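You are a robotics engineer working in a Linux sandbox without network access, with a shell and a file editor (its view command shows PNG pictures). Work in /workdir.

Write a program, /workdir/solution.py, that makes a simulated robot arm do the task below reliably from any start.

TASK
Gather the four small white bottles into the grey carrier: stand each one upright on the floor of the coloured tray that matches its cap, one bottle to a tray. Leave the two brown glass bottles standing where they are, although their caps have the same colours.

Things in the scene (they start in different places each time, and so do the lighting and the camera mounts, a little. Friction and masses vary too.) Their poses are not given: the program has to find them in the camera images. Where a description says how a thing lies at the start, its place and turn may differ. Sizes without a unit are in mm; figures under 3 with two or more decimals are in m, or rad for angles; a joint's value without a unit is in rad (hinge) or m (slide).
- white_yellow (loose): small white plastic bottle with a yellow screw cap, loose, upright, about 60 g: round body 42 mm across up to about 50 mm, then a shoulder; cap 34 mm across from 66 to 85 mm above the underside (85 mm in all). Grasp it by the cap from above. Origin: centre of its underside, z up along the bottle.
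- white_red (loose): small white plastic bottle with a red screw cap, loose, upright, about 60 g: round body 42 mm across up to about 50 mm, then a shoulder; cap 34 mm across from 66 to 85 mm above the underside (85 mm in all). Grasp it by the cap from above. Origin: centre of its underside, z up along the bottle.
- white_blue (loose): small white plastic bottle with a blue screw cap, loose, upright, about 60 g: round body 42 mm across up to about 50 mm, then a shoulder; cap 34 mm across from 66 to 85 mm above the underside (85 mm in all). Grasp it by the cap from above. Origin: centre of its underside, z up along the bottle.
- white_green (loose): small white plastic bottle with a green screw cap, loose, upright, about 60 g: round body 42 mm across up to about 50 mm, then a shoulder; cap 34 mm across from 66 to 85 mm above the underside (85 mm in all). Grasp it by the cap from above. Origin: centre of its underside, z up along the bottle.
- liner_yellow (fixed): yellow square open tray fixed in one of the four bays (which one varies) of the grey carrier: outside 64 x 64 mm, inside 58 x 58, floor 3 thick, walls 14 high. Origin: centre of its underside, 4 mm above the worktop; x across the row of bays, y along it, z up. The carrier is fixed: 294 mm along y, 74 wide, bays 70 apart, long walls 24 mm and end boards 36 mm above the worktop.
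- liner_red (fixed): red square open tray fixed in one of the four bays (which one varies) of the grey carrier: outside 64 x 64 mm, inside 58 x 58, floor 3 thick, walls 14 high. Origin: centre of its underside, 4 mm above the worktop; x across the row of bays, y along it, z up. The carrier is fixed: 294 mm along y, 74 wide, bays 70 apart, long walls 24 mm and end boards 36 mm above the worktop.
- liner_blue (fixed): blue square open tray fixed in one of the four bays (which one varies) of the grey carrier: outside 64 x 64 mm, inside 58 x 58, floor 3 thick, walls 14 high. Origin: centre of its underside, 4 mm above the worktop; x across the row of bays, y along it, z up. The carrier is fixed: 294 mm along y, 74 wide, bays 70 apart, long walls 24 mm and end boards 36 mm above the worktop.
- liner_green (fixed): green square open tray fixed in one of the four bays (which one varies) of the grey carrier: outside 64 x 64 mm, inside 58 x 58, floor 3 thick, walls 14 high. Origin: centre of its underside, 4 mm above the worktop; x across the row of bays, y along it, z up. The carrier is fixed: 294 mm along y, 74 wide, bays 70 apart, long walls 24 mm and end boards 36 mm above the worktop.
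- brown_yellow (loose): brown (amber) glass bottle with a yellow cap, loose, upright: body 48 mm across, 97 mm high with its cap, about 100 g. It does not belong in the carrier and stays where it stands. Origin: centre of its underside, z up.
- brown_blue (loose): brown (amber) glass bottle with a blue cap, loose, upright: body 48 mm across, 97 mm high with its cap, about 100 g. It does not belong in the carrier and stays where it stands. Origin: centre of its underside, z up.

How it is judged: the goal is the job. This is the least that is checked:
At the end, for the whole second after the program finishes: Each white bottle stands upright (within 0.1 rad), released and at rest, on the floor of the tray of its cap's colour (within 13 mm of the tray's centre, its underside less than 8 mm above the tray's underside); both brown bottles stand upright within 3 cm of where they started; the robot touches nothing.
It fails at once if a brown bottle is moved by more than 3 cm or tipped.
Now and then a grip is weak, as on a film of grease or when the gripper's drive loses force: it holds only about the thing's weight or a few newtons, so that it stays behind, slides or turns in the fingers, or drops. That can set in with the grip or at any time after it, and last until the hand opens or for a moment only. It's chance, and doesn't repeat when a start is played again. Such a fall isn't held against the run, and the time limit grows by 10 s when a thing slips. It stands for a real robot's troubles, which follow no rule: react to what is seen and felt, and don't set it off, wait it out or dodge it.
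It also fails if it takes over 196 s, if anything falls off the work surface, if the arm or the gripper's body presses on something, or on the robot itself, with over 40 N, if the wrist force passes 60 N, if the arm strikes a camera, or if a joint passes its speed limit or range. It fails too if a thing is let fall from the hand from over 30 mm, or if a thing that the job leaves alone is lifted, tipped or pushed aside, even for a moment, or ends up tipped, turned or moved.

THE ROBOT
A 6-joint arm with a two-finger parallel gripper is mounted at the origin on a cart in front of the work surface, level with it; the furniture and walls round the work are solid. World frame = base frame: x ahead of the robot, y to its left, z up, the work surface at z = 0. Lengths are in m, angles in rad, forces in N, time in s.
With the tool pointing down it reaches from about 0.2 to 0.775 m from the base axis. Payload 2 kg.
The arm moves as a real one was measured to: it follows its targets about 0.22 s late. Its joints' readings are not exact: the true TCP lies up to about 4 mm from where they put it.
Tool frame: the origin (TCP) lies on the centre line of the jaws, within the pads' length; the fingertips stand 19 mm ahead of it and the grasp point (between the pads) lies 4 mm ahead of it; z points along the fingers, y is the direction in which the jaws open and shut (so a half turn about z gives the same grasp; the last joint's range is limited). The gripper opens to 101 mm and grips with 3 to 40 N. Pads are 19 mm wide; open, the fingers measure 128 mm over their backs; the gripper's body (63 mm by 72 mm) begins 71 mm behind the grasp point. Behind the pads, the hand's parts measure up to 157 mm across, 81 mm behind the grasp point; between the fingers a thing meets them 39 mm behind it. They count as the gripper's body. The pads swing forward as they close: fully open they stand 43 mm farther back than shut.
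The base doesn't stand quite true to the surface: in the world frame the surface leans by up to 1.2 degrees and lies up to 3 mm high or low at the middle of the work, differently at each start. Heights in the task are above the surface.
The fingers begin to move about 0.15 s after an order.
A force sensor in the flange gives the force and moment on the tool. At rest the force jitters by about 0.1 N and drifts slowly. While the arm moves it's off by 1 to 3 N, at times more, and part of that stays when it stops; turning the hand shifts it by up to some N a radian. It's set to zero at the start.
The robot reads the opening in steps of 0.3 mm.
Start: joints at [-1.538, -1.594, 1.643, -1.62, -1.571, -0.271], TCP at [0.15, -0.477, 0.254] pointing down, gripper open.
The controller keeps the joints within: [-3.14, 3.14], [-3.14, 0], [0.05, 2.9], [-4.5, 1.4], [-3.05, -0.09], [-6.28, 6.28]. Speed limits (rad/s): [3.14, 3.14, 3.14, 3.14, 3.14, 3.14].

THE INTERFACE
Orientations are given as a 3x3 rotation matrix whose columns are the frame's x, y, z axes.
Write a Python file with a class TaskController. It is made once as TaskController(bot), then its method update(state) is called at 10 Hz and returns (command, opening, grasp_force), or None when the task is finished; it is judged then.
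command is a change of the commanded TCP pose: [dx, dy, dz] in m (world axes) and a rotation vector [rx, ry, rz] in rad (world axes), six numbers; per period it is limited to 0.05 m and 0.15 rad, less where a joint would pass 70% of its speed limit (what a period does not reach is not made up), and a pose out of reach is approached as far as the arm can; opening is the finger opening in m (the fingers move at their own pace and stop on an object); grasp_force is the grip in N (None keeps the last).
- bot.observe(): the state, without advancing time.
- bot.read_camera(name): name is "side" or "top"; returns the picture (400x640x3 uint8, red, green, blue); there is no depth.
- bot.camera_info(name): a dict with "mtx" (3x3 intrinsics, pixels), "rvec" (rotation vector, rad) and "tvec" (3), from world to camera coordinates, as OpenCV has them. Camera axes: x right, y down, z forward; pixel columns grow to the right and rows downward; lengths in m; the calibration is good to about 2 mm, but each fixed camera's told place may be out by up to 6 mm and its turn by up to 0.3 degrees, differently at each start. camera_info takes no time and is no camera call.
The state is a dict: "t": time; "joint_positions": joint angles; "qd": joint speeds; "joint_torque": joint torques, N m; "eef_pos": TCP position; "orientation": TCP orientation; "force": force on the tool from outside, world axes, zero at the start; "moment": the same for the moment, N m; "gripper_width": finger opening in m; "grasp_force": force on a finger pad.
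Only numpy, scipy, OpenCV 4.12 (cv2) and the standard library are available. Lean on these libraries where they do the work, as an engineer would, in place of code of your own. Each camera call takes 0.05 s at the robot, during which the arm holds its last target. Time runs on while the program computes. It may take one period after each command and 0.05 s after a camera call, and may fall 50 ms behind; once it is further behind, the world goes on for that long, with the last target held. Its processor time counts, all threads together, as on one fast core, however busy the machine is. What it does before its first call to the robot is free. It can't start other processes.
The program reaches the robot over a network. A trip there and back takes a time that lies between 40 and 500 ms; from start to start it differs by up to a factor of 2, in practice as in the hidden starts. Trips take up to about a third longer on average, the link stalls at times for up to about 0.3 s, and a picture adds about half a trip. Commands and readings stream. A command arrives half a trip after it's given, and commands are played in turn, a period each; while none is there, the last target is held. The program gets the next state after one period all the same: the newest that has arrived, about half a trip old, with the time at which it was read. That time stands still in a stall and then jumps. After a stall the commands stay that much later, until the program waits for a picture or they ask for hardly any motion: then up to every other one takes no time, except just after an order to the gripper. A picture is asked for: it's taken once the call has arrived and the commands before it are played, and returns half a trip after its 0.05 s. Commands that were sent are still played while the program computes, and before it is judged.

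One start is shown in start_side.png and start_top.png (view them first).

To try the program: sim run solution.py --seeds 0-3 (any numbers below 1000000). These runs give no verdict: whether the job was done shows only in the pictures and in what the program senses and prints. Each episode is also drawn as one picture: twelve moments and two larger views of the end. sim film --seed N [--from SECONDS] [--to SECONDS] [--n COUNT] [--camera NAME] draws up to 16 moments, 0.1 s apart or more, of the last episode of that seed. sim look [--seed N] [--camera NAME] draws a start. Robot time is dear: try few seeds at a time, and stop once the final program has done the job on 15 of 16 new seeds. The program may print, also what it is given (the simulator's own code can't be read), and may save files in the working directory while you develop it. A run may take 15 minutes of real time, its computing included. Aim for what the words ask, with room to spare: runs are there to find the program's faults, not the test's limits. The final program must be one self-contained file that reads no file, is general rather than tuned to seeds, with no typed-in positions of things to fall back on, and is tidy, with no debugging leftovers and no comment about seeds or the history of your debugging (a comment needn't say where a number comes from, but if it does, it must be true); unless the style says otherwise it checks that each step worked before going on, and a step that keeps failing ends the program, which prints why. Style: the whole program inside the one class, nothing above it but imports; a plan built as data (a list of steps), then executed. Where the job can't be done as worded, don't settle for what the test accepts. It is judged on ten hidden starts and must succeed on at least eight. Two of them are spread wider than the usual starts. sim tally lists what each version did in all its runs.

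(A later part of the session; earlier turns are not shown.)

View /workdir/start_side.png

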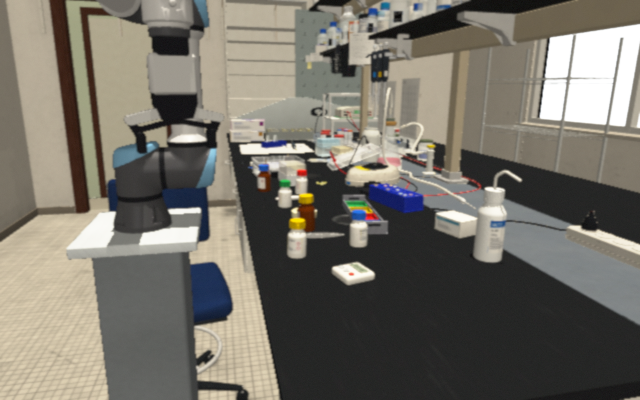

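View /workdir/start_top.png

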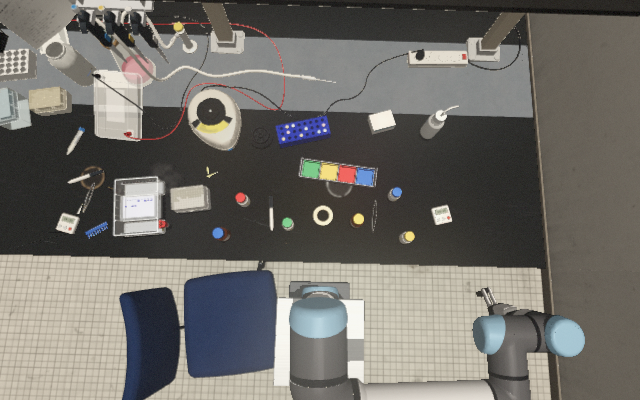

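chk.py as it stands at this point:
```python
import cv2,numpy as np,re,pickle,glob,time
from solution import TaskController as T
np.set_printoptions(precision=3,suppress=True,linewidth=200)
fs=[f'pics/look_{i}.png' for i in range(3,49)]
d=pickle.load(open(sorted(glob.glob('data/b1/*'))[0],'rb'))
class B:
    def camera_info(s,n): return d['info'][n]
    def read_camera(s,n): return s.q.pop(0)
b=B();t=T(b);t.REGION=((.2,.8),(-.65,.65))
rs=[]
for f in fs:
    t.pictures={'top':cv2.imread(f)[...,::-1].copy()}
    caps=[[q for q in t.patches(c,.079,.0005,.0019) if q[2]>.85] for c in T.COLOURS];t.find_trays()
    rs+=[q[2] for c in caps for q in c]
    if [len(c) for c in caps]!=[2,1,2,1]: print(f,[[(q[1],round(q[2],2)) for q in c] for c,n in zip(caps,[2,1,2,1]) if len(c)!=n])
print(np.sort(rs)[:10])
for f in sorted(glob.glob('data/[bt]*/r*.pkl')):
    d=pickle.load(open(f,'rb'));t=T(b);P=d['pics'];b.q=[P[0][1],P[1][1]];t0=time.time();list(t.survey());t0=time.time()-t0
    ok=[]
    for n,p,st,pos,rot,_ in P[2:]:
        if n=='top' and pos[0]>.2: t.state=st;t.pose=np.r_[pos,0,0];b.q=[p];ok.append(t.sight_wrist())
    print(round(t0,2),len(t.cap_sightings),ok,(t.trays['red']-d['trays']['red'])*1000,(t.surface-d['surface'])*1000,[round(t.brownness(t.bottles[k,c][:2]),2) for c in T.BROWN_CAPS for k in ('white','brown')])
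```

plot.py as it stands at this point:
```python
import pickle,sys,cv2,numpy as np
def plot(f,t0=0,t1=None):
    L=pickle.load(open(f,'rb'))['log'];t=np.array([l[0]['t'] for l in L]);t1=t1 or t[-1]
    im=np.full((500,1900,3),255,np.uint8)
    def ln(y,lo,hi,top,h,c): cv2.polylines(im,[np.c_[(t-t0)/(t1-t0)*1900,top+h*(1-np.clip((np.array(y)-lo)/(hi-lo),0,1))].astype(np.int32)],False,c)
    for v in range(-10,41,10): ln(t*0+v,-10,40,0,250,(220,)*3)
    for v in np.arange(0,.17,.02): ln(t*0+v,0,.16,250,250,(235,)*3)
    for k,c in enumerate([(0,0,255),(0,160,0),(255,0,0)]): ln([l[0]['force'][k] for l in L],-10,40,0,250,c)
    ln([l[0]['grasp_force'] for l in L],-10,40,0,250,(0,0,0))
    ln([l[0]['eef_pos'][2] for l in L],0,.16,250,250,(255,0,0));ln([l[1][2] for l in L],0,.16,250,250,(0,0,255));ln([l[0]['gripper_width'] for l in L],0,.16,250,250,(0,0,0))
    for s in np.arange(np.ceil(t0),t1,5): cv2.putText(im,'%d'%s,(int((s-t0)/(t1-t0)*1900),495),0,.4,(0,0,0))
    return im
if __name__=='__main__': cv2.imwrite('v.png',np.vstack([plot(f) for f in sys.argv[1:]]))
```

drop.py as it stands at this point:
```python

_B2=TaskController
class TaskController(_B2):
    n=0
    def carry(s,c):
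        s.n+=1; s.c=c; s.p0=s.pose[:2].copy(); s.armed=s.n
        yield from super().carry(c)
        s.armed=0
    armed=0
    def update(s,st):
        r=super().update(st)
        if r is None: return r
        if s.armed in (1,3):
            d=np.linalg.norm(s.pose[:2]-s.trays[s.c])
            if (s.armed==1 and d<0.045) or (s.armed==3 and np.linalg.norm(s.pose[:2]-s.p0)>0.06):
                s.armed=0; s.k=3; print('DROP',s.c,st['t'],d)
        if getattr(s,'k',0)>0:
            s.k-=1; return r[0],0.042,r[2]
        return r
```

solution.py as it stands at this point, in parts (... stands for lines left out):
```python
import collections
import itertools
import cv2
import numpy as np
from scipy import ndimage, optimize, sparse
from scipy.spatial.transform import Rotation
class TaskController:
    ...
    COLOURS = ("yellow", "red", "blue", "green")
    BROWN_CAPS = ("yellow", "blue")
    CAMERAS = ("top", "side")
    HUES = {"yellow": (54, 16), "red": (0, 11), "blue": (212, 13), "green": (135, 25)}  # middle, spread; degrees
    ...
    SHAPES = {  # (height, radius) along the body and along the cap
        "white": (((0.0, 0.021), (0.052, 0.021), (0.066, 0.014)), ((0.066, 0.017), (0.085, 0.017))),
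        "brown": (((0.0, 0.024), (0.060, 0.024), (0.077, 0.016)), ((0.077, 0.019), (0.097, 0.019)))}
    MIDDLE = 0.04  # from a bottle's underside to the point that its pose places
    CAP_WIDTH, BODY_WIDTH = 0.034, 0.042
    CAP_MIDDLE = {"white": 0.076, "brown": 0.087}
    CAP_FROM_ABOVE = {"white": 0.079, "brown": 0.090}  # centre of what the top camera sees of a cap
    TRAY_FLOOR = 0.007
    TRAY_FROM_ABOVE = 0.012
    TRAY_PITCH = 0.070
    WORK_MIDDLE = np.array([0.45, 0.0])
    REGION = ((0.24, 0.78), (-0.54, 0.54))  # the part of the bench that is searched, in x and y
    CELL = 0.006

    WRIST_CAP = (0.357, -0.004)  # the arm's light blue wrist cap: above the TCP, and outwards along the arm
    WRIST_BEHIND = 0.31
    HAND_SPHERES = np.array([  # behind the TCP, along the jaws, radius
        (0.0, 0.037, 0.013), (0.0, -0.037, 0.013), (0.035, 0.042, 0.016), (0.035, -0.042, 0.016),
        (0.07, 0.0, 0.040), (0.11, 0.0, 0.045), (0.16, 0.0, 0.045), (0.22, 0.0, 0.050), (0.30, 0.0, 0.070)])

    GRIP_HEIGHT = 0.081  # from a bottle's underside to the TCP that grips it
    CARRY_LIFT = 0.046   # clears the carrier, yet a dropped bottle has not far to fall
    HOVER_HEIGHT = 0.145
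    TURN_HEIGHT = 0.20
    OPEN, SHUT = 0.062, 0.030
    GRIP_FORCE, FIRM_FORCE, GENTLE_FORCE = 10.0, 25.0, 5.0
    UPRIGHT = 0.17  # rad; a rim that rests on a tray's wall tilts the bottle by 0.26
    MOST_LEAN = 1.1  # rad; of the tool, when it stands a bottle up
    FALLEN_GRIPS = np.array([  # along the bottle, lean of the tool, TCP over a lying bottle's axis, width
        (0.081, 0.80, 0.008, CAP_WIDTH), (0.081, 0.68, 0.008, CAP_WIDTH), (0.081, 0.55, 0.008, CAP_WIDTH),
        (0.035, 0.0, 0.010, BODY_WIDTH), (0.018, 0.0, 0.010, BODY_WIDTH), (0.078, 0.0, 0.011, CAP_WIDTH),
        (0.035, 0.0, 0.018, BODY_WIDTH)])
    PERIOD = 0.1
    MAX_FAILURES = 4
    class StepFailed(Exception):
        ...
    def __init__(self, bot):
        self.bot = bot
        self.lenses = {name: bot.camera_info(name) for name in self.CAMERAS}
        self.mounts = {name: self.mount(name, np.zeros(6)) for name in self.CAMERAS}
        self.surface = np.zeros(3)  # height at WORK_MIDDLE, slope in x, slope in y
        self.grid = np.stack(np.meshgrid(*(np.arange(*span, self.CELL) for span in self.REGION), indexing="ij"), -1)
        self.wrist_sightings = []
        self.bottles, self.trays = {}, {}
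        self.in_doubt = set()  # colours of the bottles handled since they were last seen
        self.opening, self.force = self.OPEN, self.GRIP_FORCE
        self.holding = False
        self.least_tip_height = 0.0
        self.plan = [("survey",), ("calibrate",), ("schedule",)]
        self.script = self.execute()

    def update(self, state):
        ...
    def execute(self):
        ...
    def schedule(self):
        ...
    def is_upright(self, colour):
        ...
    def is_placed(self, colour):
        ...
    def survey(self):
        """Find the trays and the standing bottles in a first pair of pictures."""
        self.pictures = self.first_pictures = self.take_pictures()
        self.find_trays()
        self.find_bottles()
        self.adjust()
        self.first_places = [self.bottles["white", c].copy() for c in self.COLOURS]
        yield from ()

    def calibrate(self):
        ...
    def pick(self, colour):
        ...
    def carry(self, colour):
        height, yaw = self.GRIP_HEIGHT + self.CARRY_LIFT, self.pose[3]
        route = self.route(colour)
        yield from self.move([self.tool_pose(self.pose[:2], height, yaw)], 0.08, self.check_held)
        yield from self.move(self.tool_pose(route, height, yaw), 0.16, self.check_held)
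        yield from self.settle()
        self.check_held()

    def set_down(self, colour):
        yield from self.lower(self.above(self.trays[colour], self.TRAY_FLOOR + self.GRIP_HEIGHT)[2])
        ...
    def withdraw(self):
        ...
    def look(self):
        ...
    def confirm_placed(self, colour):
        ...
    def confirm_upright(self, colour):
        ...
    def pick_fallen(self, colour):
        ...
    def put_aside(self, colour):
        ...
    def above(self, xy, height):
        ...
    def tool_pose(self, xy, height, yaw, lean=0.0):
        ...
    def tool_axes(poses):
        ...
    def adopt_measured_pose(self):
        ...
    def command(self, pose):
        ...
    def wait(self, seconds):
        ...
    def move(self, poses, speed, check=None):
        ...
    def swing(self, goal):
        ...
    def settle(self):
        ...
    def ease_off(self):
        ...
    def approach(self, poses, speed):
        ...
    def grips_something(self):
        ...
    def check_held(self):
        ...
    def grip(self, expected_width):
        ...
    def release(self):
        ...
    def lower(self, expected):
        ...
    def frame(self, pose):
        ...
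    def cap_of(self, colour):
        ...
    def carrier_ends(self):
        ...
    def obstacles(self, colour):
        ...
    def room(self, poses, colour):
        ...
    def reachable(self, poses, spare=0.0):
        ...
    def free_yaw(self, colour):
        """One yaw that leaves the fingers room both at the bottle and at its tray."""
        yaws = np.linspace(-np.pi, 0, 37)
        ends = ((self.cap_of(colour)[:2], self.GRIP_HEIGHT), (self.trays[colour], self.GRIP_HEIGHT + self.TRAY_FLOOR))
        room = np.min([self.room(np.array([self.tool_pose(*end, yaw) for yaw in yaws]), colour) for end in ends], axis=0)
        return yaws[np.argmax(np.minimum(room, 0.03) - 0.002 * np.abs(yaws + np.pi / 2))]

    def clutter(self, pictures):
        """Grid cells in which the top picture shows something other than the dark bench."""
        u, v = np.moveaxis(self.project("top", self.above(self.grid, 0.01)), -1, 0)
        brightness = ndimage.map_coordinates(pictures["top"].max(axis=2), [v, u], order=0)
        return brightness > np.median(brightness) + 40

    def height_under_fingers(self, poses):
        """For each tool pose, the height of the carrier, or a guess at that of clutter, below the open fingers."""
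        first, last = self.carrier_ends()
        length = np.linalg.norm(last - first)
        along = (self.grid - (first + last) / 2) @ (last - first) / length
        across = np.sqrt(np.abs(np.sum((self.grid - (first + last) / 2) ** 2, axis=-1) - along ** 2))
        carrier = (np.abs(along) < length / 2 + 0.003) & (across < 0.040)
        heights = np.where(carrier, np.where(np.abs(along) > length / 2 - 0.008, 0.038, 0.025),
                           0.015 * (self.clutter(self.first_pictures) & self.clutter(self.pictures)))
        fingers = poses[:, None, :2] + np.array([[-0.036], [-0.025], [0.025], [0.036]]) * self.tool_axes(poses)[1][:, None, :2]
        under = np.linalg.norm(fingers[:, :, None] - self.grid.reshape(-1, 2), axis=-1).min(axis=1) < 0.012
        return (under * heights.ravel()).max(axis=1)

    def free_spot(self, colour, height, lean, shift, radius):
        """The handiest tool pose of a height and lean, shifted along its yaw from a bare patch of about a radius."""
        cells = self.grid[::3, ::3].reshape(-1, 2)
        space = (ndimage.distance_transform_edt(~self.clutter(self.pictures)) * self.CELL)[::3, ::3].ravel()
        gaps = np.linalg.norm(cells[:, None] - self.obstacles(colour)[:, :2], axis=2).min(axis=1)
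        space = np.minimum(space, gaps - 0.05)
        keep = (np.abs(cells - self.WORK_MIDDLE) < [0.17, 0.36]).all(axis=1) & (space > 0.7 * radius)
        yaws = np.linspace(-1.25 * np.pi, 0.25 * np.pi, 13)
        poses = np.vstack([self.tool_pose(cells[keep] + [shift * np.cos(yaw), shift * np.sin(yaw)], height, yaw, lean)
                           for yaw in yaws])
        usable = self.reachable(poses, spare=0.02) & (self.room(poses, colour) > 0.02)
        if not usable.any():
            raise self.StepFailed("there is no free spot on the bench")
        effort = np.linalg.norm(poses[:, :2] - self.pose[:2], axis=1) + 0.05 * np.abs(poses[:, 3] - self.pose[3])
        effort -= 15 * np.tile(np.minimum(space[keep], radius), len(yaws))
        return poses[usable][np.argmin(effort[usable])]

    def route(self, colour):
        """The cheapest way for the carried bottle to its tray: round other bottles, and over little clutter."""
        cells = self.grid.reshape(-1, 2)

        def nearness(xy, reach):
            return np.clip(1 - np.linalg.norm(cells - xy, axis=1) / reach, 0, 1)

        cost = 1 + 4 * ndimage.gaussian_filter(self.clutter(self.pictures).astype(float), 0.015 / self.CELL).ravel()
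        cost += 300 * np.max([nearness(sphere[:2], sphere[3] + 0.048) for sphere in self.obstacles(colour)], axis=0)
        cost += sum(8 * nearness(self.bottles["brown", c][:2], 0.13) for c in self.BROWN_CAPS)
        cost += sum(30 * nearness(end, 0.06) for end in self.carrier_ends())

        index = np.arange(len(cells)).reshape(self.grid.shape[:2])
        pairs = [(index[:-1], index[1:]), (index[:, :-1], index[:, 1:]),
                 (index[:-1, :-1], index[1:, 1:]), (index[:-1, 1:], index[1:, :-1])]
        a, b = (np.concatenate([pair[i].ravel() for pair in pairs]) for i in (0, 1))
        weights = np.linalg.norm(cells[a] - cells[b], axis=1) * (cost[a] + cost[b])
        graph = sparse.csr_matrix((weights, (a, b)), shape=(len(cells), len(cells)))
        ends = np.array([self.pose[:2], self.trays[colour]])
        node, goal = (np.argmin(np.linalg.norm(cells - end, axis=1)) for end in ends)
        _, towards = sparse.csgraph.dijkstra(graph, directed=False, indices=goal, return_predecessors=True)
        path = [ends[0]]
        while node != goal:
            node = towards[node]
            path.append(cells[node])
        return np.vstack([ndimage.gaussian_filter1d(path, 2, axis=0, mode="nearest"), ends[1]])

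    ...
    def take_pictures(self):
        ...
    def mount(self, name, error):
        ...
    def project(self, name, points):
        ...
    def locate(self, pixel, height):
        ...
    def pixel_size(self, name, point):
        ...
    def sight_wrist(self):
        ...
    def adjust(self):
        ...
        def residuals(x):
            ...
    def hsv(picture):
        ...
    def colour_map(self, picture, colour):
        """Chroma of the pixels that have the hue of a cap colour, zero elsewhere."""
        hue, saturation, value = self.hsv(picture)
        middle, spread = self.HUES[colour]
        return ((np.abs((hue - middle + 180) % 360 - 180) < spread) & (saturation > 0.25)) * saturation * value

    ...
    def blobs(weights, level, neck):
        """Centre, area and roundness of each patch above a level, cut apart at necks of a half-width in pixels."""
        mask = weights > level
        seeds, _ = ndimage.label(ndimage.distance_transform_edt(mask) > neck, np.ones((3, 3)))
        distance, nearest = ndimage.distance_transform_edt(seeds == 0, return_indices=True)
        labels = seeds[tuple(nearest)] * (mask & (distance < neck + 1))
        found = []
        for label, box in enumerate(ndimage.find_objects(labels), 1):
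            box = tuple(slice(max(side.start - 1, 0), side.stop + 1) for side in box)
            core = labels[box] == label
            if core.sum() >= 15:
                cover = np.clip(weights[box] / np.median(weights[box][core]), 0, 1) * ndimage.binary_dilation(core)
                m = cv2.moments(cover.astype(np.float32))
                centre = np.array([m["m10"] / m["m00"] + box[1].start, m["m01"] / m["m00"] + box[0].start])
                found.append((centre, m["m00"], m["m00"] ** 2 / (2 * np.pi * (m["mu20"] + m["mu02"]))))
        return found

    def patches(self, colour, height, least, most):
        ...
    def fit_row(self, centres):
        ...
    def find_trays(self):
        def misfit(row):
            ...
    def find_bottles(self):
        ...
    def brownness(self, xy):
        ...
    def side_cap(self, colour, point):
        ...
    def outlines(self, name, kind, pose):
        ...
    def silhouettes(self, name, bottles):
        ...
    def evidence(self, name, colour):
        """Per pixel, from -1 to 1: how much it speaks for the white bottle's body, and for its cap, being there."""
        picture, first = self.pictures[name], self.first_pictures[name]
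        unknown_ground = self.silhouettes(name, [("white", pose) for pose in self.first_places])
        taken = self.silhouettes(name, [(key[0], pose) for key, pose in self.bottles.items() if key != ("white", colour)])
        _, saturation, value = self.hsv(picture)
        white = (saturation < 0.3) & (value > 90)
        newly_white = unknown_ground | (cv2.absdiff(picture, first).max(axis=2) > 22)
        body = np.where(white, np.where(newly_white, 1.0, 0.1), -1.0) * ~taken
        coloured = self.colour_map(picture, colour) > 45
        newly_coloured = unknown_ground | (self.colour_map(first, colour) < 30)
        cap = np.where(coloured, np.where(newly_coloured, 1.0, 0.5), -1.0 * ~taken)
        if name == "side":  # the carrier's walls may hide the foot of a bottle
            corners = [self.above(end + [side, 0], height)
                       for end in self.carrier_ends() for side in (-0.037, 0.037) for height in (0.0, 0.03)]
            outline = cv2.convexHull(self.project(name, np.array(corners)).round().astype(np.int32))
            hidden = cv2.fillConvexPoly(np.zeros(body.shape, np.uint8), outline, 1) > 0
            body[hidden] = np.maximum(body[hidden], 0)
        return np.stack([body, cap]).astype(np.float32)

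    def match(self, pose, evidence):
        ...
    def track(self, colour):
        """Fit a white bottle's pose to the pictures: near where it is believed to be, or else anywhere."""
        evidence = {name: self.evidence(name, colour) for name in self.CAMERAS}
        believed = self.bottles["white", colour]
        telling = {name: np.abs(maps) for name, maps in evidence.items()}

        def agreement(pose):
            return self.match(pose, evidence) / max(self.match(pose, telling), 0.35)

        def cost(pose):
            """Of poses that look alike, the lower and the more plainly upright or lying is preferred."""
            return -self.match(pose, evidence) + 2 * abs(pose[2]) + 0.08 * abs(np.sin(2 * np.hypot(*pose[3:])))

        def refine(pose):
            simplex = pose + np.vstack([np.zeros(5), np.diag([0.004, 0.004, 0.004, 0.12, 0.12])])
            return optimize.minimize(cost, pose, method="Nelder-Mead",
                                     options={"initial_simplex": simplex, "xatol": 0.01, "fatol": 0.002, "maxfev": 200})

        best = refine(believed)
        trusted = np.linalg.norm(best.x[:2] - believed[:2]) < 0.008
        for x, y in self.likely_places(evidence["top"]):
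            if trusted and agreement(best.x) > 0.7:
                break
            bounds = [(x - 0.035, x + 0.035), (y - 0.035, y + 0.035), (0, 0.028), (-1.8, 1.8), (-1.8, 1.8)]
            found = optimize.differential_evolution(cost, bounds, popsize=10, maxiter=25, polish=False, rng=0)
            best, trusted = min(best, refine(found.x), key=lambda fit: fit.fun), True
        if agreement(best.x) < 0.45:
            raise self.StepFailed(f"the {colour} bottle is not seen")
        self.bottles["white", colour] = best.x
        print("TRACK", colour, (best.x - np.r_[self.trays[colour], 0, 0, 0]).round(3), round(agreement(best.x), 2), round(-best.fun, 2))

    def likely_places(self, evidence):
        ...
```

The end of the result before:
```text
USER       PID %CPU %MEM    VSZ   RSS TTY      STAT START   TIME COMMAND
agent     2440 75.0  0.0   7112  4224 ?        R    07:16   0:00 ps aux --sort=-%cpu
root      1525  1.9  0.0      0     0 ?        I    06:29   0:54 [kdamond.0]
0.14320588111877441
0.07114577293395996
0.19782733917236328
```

```bash
cd /workdir; python3 - <<'E'
s=open('solution.py').read()
def rep(a,b,n=1):
    global s
    assert s.count(a)==n,(a,s.count(a)); s=s.replace(a,b)
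rep('''        mask = weights > level
        seeds, _ = ndimage.label(ndimage.distance_transform_edt(mask) > neck, np.ones((3, 3)))
        distance, nearest = ndimage.distance_transform_edt(seeds == 0, return_indices=True)
        labels = seeds[tuple(nearest)] * (mask & (distance < neck + 1))
''','''        mask = weights > level
        shallow = cv2.distanceTransform(mask.astype(np.uint8), cv2.DIST_L2, 5) <= neck
        if shallow.all():
            return []
        distance, labels = cv2.distanceTransformWithLabels(shallow.astype(np.uint8), cv2.DIST_L2, 5)
        labels *= mask & (distance < neck + 1)
''')
rep('''        return ((np.abs((hue - middle + 180) % 360 - 180) < spread) & (saturation > 0.25)) * saturation * value''','''        off = np.abs(hue - middle)
        return ((np.minimum(off, 360 - off) < spread) & (saturation > 0.25)) * saturation * value''')
rep("REGION = ((0.24, 0.78)","REGION = ((0.27, 0.78)")
rep('''        self.first_places = [self.bottles["white", c].copy() for c in self.COLOURS]
''','''        whites = [("white", self.bottles["white", c]) for c in self.COLOURS]
        self.unseen_ground = {name: ndimage.binary_dilation(self.silhouettes(name, whites)) for name in self.CAMERAS}
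''')
rep('''        unknown_ground = self.silhouettes(name, [("white", pose) for pose in self.first_places])
''','')
rep("unknown_ground |","self.unseen_ground[name] |",2)
i=s.index("    def clutter(");j=s.index("        fingers = poses")
s=s[:i]+'''    def relief(self):
        """Per grid cell, the height of the carrier, or a guess at that of whatever else shows on the dark bench."""
        brightness = self.first_pictures["top"].max(axis=2) * ~self.unseen_ground["top"]
        u, v = np.moveaxis(self.project("top", self.above(self.grid, 0.01)), -1, 0)
        brightness = ndimage.map_coordinates(brightness, [v, u], order=0)
        clutter = brightness > np.median(brightness) + 40
        first, last = self.carrier_ends()
        length = np.linalg.norm(last - first)
        dx, dy = (last - first) / length
        along, across = np.moveaxis(np.abs((self.grid - (first + last) / 2) @ [[dx, -dy], [dy, dx]]), -1, 0)
        carrier = (along < length / 2 + 0.003) & (across < 0.040)
        return np.where(carrier, np.where(along > length / 2 - 0.008, 0.038, 0.025), 0.015 * clutter)

    def height_under_fingers(self, poses):
        """For each tool pose, the greatest relief below the open fingers."""
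'''+s[j:]
rep("(under * heights.ravel())","(under * self.relief().ravel())")
rep("~self.clutter(self.pictures))","self.relief() == 0)")
rep("self.clutter(self.pictures).astype","(self.relief() > 0).astype")
rep('''    CARRY_LIFT = 0.046   # clears the carrier, yet a dropped bottle has not far to fall
''','''    LOW_LIFT, HIGH_LIFT = 0.024, 0.044  # over bare bench and over things: a dropped bottle has not far to fall
''')
rep('''        height, yaw = self.GRIP_HEIGHT + self.CARRY_LIFT, self.pose[3]
        route = self.route(colour)
        yield from self.move([self.tool_pose(self.pose[:2], height, yaw)], 0.08, self.check_held)
        yield from self.move(self.tool_pose(route, height, yaw), 0.16, self.check_held)
''','''        route = self.route(colour)
        gaps = np.linalg.norm(route[:, None] - self.grid[self.relief() > 0], axis=2).min(axis=1)
        lifts = np.interp(gaps, [0.035, 0.06], [self.HIGH_LIFT, self.LOW_LIFT])
        lifts = ndimage.uniform_filter1d(ndimage.maximum_filter1d(lifts, 5), 5)
        poses = self.tool_pose(route, self.GRIP_HEIGHT + lifts, self.pose[3])
        yield from self.move([np.r_[self.pose[:2], poses[0, 2:]]], 0.08, self.check_held)
        yield from self.move(poses, 0.14, self.check_held)
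''')
rep('''        self.bottles["white", colour] = best.x
''','''        pose = best.x
        pose[2], angle = max(pose[2], 0.0), np.hypot(*pose[3:])
        if pose[2] < 0.004 and abs(angle - np.pi / 2) < 0.15:  # lying on the bench, so lying level
            pose[2:] *= [0, np.pi / 2 / angle, np.pi / 2 / angle]
        self.bottles["white", colour] = pose
''')
rep('''        self.bot = bot
''','''        cv2.setNumThreads(1)
        self.bot = bot
''')
open('solution.py','w').write(s)
E
python3 chk.py | sed 's/np.float64//g' | tail -12; sed -i 's/s.armed in (1,3)/s.armed in (2,3)/; s/(s.armed==1 and d<0.045) or (s.armed==3 and np.linalg.norm(s.pose\[:2\]-s.p0)>0.06)/np.linalg.norm(s.pose[:2]-s.p0)>0.07/' drop.py; cat solution.py devtail.py drop.py > dev.py; time sim run dev.py --seeds 10,12
```

```text
1.35 6 [True, True, True, True, True] [-0.018  0.016] [ 0.002  0.004 -0.012] [(-0.75), (0.81), (-0.62), (1.3)]
0.79 5 [True, True, True, True, True] [-0.062 -0.032] [-0.002 -0.     0.01 ] [(-0.72), (0.52), (-0.18), (0.36)]
0.78 6 [True, True, True, True, True] [-0.032  0.039] [-0.     0.    -0.005] [(-0.6), (0.67), (-0.74), (0.92)]
0.6 5 [True, True, True, True, True] [-0.04  -0.008] [-0.001  0.006 -0.008] [(-0.47), (1.26), (-0.74), (0.78)]
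0.75 6 [True, True] [-0.032 -0.01 ] [0.013 0.17  0.09 ] [(-0.64), (0.81), (-0.68), (0.51)]
1.53 5 [True] [-0.047 -0.013] [0. 0. 0.] [(-0.63), (0.73), (-0.65), (0.89)]
0.91 6 [True] [-0.083 -0.017] [-0.003 -0.015  0.005] [(-0.71), (0.69), (-0.71), (0.92)]
0.96 6 [True, True] [0.056 0.019] [ 0.001  0.002 -0.001] [(-0.74), (0.72), (-0.71), (0.49)]
1.01 6 [True, True] [-0.059  0.004] [ 0.001  0.004 -0.01 ] [(-0.74), (0.4), (-0.76), (0.42)]
0.97 5 [True, True] [-0.081 -0.059] [-0.003 -0.003  0.005] [(-0.69), (0.35), (-0.67), (0.95)]
0.98 5 [True, True] [-0.091  0.03 ] [-0.001  0.008 -0.022] [(-0.63), (0.72), (-0.65), (0.89)]
0.69 6 [True, True] [-0.02  -0.027] [-0.003 -0.016  0.006] [(-0.71), (0.69), (-0.71), (0.92)]
seed 10: stopped at 206.01 s: out of time (206.01 s, 4.19 s of it while the program computed)
  peaks (forces smoothed over 0.04 s; joint_speed as a share of its limit): {'wrist_N': 29.24, 'joint_speed': 0.34}
  printed:
    CONTACT -0.0004
    TRACK green [-0.001  0.     0.006  0.065  0.034] 0.78 0.68
    DROP blue 31.8917 0.21535884698369478
    32.9 s: 'carry blue' failed: the bottle slipped out of the fingers
    TRACK blue [-0.118 -0.194  0.001  0.061  0.008] 0.64 0.65
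    DROP blue 48.9 0.15191888311072746
    49.9 s: 'carry blue' failed: the bottle slipped out of the fingers
    TRACK blue [-0.158  0.021  0.    -1.571  0.003] 0.79 0.87
    CONTACT -0.0008
    TRACK blue [-0.125 -0.018  0.    -1.129  1.092] 0.83 0.93
    79.2 s: 'confirm_upright blue' failed: the bottle is not upright yet and needs another grip
    CONTACT -0.0006
    TRACK blue [-0.124 -0.036  0.    -1.07   1.15 ] 0.83 0.94
    104.4 s: 'confirm_upright blue' failed: the bottle is not upright yet and needs another grip
    119.7 s: 'put_aside blue' failed: the bottle slipped out of the fingers
    TRACK blue [-0.135 -0.021  0.    -1.044  1.174] 0.85 0.92
    CONTACT 0.0041
    TRACK blue [-0.169  0.008  0.     0.063  0.016] 0.85 0.73
    CONTACT -0.0001
    TRACK yellow [-0.002  0.002  0.008  0.017 -0.01 ] 0.87 0.48
    /workdir/data/r1799220685845.pkl
    CONTACT -0.0008
    TRACK blue [-0.004  0.     0.005  0.099 -0.018] 0.72 0.38
seed 12: stopped at 196.01 s: out of time (196.01 s, 2.35 s of it while the program computed)
  peaks (forces smoothed over 0.04 s; joint_speed as a share of its limit): {'wrist_N': 29.45, 'joint_speed': 0.39}
  printed:
    CONTACT 0.0006
    TRACK green [-0.001  0.001  0.008 -0.004  0.003] 0.83 0.76
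    32.8 s: the grip is weak, gripping again
    34.8 s: the grip is weak, gripping again
    36.7 s: the grip is weak, gripping again
    37.6 s: 'pick blue' failed: the grip stays weak
    TRACK blue [-0.077  0.137  0.    -0.007  0.017] 0.91 0.97
    DROP blue 52.3333 0.09812023060230506
    54.4 s: 'carry blue' failed: the bottle slipped out of the fingers
    TRACK blue [-0.085 -0.041  0.    -0.898 -1.289] 0.85 0.92
    CONTACT -0.0028
    TRACK blue [-0.127 -0.078  0.001 -0.002 -0.005] 0.93 1.0
    DROP blue 98.3167 0.07658297738292533
    100.2 s: 'carry blue' failed: the bottle slipped out of the fingers
    TRACK blue [-0.113  0.024  0.002 -0.691  1.212] 0.88 1.02
    CONTACT 0.0022
    TRACK blue [-0.09   0.1    0.    -0.004  0.004] 0.91 0.95
    CONTACT 0.001
    TRACK blue [ 0.     0.     0.008 -0.006 -0.007] 0.89 0.64
    CONTACT 0.0009
    TRACK yellow [-0.     0.     0.007 -0.003 -0.008] 0.89 0.51
    /workdir/data/r1799220565621.pkl
    CONTACT 0.0013
seed 10 drawn, picture: /workdir/pics/film_26_10.png
seed 12 drawn, picture: /workdir/pics/film_26_12.png
2 run

real	15m42.047s
user	0m0.133s
sys	0m0.055s
```

```bash
cd /workdir; mkdir -p data/d1; mv data/r*.pkl data/d1; python3 - <<'E'
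import pickle,numpy as np,cv2
from plot import plot
np.set_printoptions(precision=4,suppress=True,linewidth=200)
A='data/d1/r1799220685845.pkl';B='data/d1/r1799220565621.pkl'
cv2.imwrite('v.png',np.vstack([plot(A,25,125),plot(B,25,105)]))
for f,a,b in ((B,31.6,37.6),(B,52.3,54),(B,98.3,100),(A,48.9,50)):
    d=pickle.load(open(f,'rb'));print(d['surface'])
    for st,p,w,_ in d['log']:
        if a<st['t']<b: print(round(st['t'],1),st['eef_pos'],st['force'].round(1),round(w,3),round(st['gripper_width'],4),round(st['grasp_force'],1))
rows=[]
for f in (A,B):
    d=pickle.load(open(f,'rb'));P=d['pics'];L=[P[i-1][1] for i in range(1,len(P)) if P[i][0]=='side'][:8]
    L=[cv2.resize(p[140:260,240:400],None,fx=3,fy=3,interpolation=cv2.INTER_CUBIC) for p in L];rows+=[np.hstack(L[:4]),np.hstack(L[4:])]
cv2.imwrite('v2.png',np.vstack(rows)[...,::-1])
E
```

View /workdir/v.png

View /workdir/v2.png

```text
[ 0.0006  0.0058 -0.0094]
31.7 [0.5471 0.0832 0.0817] [-0.8  0.4  0.6] 0.03 0.0619 0.0
31.8 [0.5471 0.0832 0.0815] [-0.6  0.5  0.7] 0.03 0.0619 0.0
31.9 [0.5471 0.0832 0.0814] [-0.7  0.4  0.7] 0.03 0.0619 0.0
32.0 [0.5471 0.0832 0.0814] [-0.8  0.5  0.8] 0.03 0.0619 0.0
32.1 [0.5471 0.0832 0.0814] [-0.9  0.4  0.7] 0.03 0.0619 0.0
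32.2 [0.5471 0.0832 0.0814] [-0.7  0.1  0.8] 0.03 0.0619 0.0
32.3 [0.5471 0.0832 0.0814] [-0.6  0.5  0.4] 0.03 0.0506 0.0
32.4 [0.5471 0.0832 0.0814] [-0.8  0.3  0.6] 0.03 0.038 0.0
32.5 [0.5473 0.0831 0.0815] [-1.1  0.4  2.3] 0.03 0.0335 10.1
32.6 [0.5473 0.0832 0.0815] [-0.5  0.5  1.3] 0.03 0.0335 9.9
32.6 [0.5473 0.0832 0.0815] [-0.5  0.7  0.7] 0.03 0.0335 6.8
32.8 [0.5472 0.0832 0.0814] [-0.9  0.5  0.6] 0.052 0.0339 1.2
32.9 [0.5471 0.0832 0.0814] [-0.8  0.4  0.7] 0.052 0.0339 1.2
33.0 [0.5471 0.0832 0.0814] [-0.8  0.6  0.9] 0.052 0.0339 1.2
33.1 [0.5472 0.0832 0.0814] [-0.7  0.5  0.9] 0.052 0.0339 1.2
33.2 [0.5472 0.0832 0.0814] [-0.6  0.6  0.6] 0.052 0.0339 1.2
33.3 [0.5471 0.0832 0.0814] [-0.6  0.5  0.8] 0.052 0.0339 1.2
33.4 [0.5471 0.0832 0.0814] [-0.6  0.4  0.8] 0.052 0.0339 1.2
33.5 [0.5471 0.0832 0.0814] [-0.9  0.5  0.7] 0.052 0.039 0.0
33.6 [0.5471 0.0832 0.0814] [-0.7  0.5  0.8] 0.03 0.0506 0.0
33.7 [0.5471 0.0832 0.0814] [-0.5  0.7  0.8] 0.03 0.052 0.0
33.8 [0.5471 0.0832 0.0814] [-0.7  0.6  0.6] 0.03 0.052 0.0
33.9 [0.5471 0.0832 0.0814] [-0.7  0.6  0.8] 0.03 0.052 0.0
34.0 [0.5471 0.0832 0.0814] [-0.8  0.5  0.6] 0.03 0.052 0.0
34.1 [0.5471 0.0832 0.0814] [-0.5  0.6  0.5] 0.03 0.052 0.0
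34.2 [0.5471 0.0832 0.0814] [-0.7  0.6  0.6] 0.03 0.052 0.0
34.3 [0.5472 0.0832 0.0814] [-0.9  0.5  0.4] 0.03 0.0479 0.0
34.3 [0.5471 0.0832 0.0814] [-1.1  0.6  1.1] 0.03 0.0373 0.2
34.5 [0.5472 0.0832 0.0815] [-0.9  0.2  2.1] 0.03 0.0335 11.3
34.6 [0.5472 0.0832 0.0815] [-0.5  0.4  0.4] 0.03 0.0335 6.0
34.7 [0.5472 0.0832 0.0814] [-0.5  0.3  0.6] 0.03 0.0339 3.9
34.8 [0.5472 0.0832 0.0814] [-0.5  0.3  0.8] 0.052 0.0339 3.9
34.9 [0.5472 0.0832 0.0814] [-0.5  0.3  0.7] 0.052 0.0339 3.8
35.0 [0.5472 0.0832 0.0814] [-0.7  0.3  0.7] 0.052 0.0339 3.8
35.1 [0.5472 0.0832 0.0814] [-0.5  0.4  0.6] 0.052 0.0339 3.8
35.2 [0.5472 0.0832 0.0814] [-0.6  0.5  0.6] 0.052 0.0339 3.8
35.3 [0.5472 0.0832 0.0814] [-0.6  0.4  0.5] 0.052 0.0339 3.8
35.4 [0.5472 0.0832 0.0814] [-0.6  0.4  0.6] 0.052 0.0339 3.8
35.4 [0.5472 0.0832 0.0814] [-0.6  0.4  0.4] 0.052 0.0359 0.1
35.6 [0.5471 0.0832 0.0814] [-0.5  0.6  0.7] 0.03 0.0503 0.0
35.7 [0.5471 0.0832 0.0814] [-0.7  0.4  0.5] 0.03 0.052 0.0
35.8 [0.5471 0.0832 0.0814] [-0.5  0.4  0.4] 0.03 0.052 0.0
35.9 [0.5471 0.0832 0.0814] [-0.6  0.5  0.5] 0.03 0.052 0.0
36.0 [0.5471 0.0832 0.0814] [-0.6  0.3  0.4] 0.03 0.052 0.0
36.1 [0.5471 0.0832 0.0814] [-0.7  0.4  0.3] 0.03 0.052 0.0
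36.2 [0.5471 0.0832 0.0814] [-0.4  0.6  0.2] 0.03 0.052 0.0
36.3 [0.5471 0.0832 0.0814] [-0.3  0.6  0.3] 0.03 0.0469 0.0
36.4 [0.5471 0.0832 0.0814] [-0.9  0.4 -0. ] 0.03 0.0342 0.0
36.5 [0.5472 0.0832 0.0815] [-1.   0.3  2.1] 0.03 0.0335 11.3
36.5 [0.5472 0.0832 0.0815] [-0.4  0.5  0.6] 0.03 0.0335 9.3
36.7 [0.5471 0.0832 0.0814] [-0.6  0.3  0.6] 0.03 0.0339 1.4
36.7 [0.5472 0.0832 0.0814] [-0.2  0.3  0.6] 0.052 0.0339 1.3
36.9 [0.5471 0.0832 0.0814] [-0.6  0.5  0.5] 0.052 0.0339 1.3
37.0 [0.5472 0.0832 0.0814] [-0.6  0.5  0.5] 0.052 0.0339 1.3
37.1 [0.5472 0.0832 0.0814] [-0.5  0.5  0.6] 0.052 0.0339 1.3
37.2 [0.5472 0.0832 0.0814] [-0.6  0.4  0.7] 0.052 0.0339 1.3
37.3 [0.5472 0.0832 0.0814] [-0.6  0.4  0.6] 0.052 0.0339 1.3
37.4 [0.5472 0.0832 0.0814] [-0.9  0.3  0.6] 0.052 0.0339 1.3
37.5 [0.5471 0.0832 0.0814] [-0.6  0.5  0.8] 0.052 0.038 0.0
37.6 [0.5471 0.0832 0.0814] [-0.4  0.5  0.6] 0.052 0.0513 0.0
[ 0.0006  0.0058 -0.0094]
52.3 [0.5472 0.0825 0.1081] [-0.8  0.6 -0.8] 0.03 0.0335 11.1
52.5 [0.5468 0.0782 0.1089] [-0.3  1.2 -0.5] 0.03 0.0335 11.1
52.5 [0.5465 0.0719 0.1095] [-0.6  1.6 -0.2] 0.03 0.0335 11.1
52.6 [0.5463 0.063  0.1107] [-1.   1.4  0.4] 0.03 0.0335 11.1
52.8 [0.5462 0.0522 0.1135] [-0.   1.2 -0.6] 0.03 0.0335 11.1
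52.9 [0.5462 0.0405 0.1177] [-0.4  1.1  0.1] 0.03 0.0335 11.1
53.0 [0.5463 0.0281 0.1217] [-0.1  0.9 -0.6] 0.03 0.0335 11.1
53.0 [0.5468 0.0163 0.124 ] [-0.5  1.2  0.5] 0.03 0.0414 0.0
53.1 [0.5488 0.0023 0.1254] [-0.4  1.3 -0.2] 0.03 0.0421 0.0
53.2 [ 0.5531 -0.01    0.126 ] [-1.3  0.6  0.2] 0.03 0.0421 0.0
53.4 [ 0.5598 -0.0211  0.1264] [-1.2  0.6  0.7] 0.03 0.0318 0.0
53.4 [ 0.5675 -0.0305  0.1267] [-1.4  0.7 -0.5] 0.03 0.0301 0.0
53.5 [ 0.5781 -0.0401  0.1269] [-1.8  0.5  0.2] 0.03 0.0301 0.0
53.6 [ 0.5881 -0.0463  0.1271] [-1.2  0.4  0.5] 0.03 0.0301 0.0
53.8 [ 0.5997 -0.0506  0.1271] [-0.7  0.9  0.3] 0.03 0.0301 0.0
53.9 [ 0.6088 -0.0526  0.1271] [-0.8  0.8  0.9] 0.03 0.0301 0.0
53.9 [ 0.6153 -0.0534  0.1271] [-0.7  0.5 -0.5] 0.03 0.0301 0.0
[ 0.0006  0.0058 -0.0094]
98.3 [ 0.4981 -0.1302  0.1197] [-0.8  0.4 -0.4] 0.03 0.0335 10.7
98.4 [ 0.5001 -0.1271  0.1208] [-1.2  0.3 -0.7] 0.03 0.0335 10.7
98.5 [ 0.5038 -0.1224  0.1225] [-1.5 -0.2 -0.7] 0.03 0.0335 10.7
98.6 [ 0.5073 -0.1183  0.1238] [-1.1 -0.7 -0.8] 0.03 0.0335 10.7
98.6 [ 0.5073 -0.1183  0.1238] [-1.1 -0.7 -0.8] 0.03 0.0335 10.7
98.6 [ 0.5073 -0.1183  0.1238] [-1.1 -0.7 -0.8] 0.03 0.0335 10.7
98.9 [ 0.5343 -0.0902  0.1268] [-1.   0.2 -0.5] 0.03 0.0335 10.7
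99.0 [ 0.5424 -0.0822  0.1269] [-0.7  0.5 -0.1] 0.03 0.0417 0.0
99.1 [ 0.5471 -0.0773  0.1269] [-0.5  0.5 -0.1] 0.03 0.0421 0.0
99.2 [ 0.5511 -0.0736  0.1269] [-1.2 -0.2 -0.1] 0.03 0.0421 0.0
99.3 [ 0.5576 -0.0684  0.127 ] [-1.3 -0.4 -0. ] 0.03 0.0421 0.0
99.4 [ 0.568  -0.0622  0.1271] [-1.5  0.6  0.3] 0.03 0.0407 0.0
99.5 [ 0.5794 -0.0582  0.1272] [-1.5  0.7  0.2] 0.03 0.0304 0.0
99.6 [ 0.5913 -0.056   0.1272] [-1.3  0.6 -0.6] 0.03 0.0301 0.0
99.7 [ 0.602  -0.0549  0.1272] [-0.4  0.5 -0.5] 0.03 0.0301 0.0
99.8 [ 0.6108 -0.0544  0.1272] [-1.   0.8  0. ] 0.03 0.0301 0.0
99.9 [ 0.6171 -0.0542  0.1271] [-0.7  1.3  0.3] 0.03 0.0301 0.0
[ 0.0013 -0.0113  0.0066]
49.0 [ 0.5017 -0.0421  0.1252] [-0.3  0.1 -0.2] 0.03 0.0335 9.3
49.1 [ 0.5061 -0.0354  0.1253] [-0.2 -0.3  0.1] 0.03 0.0335 9.3
49.2 [ 0.5103 -0.0259  0.1254] [ 0.  -0.3 -0.2] 0.03 0.0335 9.3
49.3 [ 0.5133 -0.0143  0.1254] [ 0.3 -0.9 -0.7] 0.03 0.0335 9.3
49.4 [ 0.5148 -0.0037  0.1255] [ 0.2 -0.4 -0.1] 0.03 0.0335 9.3
49.5 [0.5157 0.0116 0.1256] [ 0.5 -0.1  0.3] 0.03 0.0397 0.0
49.6 [0.5161 0.025  0.1256] [ 0.6 -0.2  0.5] 0.03 0.0421 0.0
49.7 [0.5163 0.0385 0.1251] [ 0.1 -0.5  0.2] 0.03 0.0421 0.0
49.8 [0.5164 0.0508 0.124 ] [ 0.  -0.7  0.2] 0.03 0.0369 0.0
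49.9 [0.517  0.0652 0.123 ] [-0.1  0.   0.3] 0.048 0.0301 0.0
```

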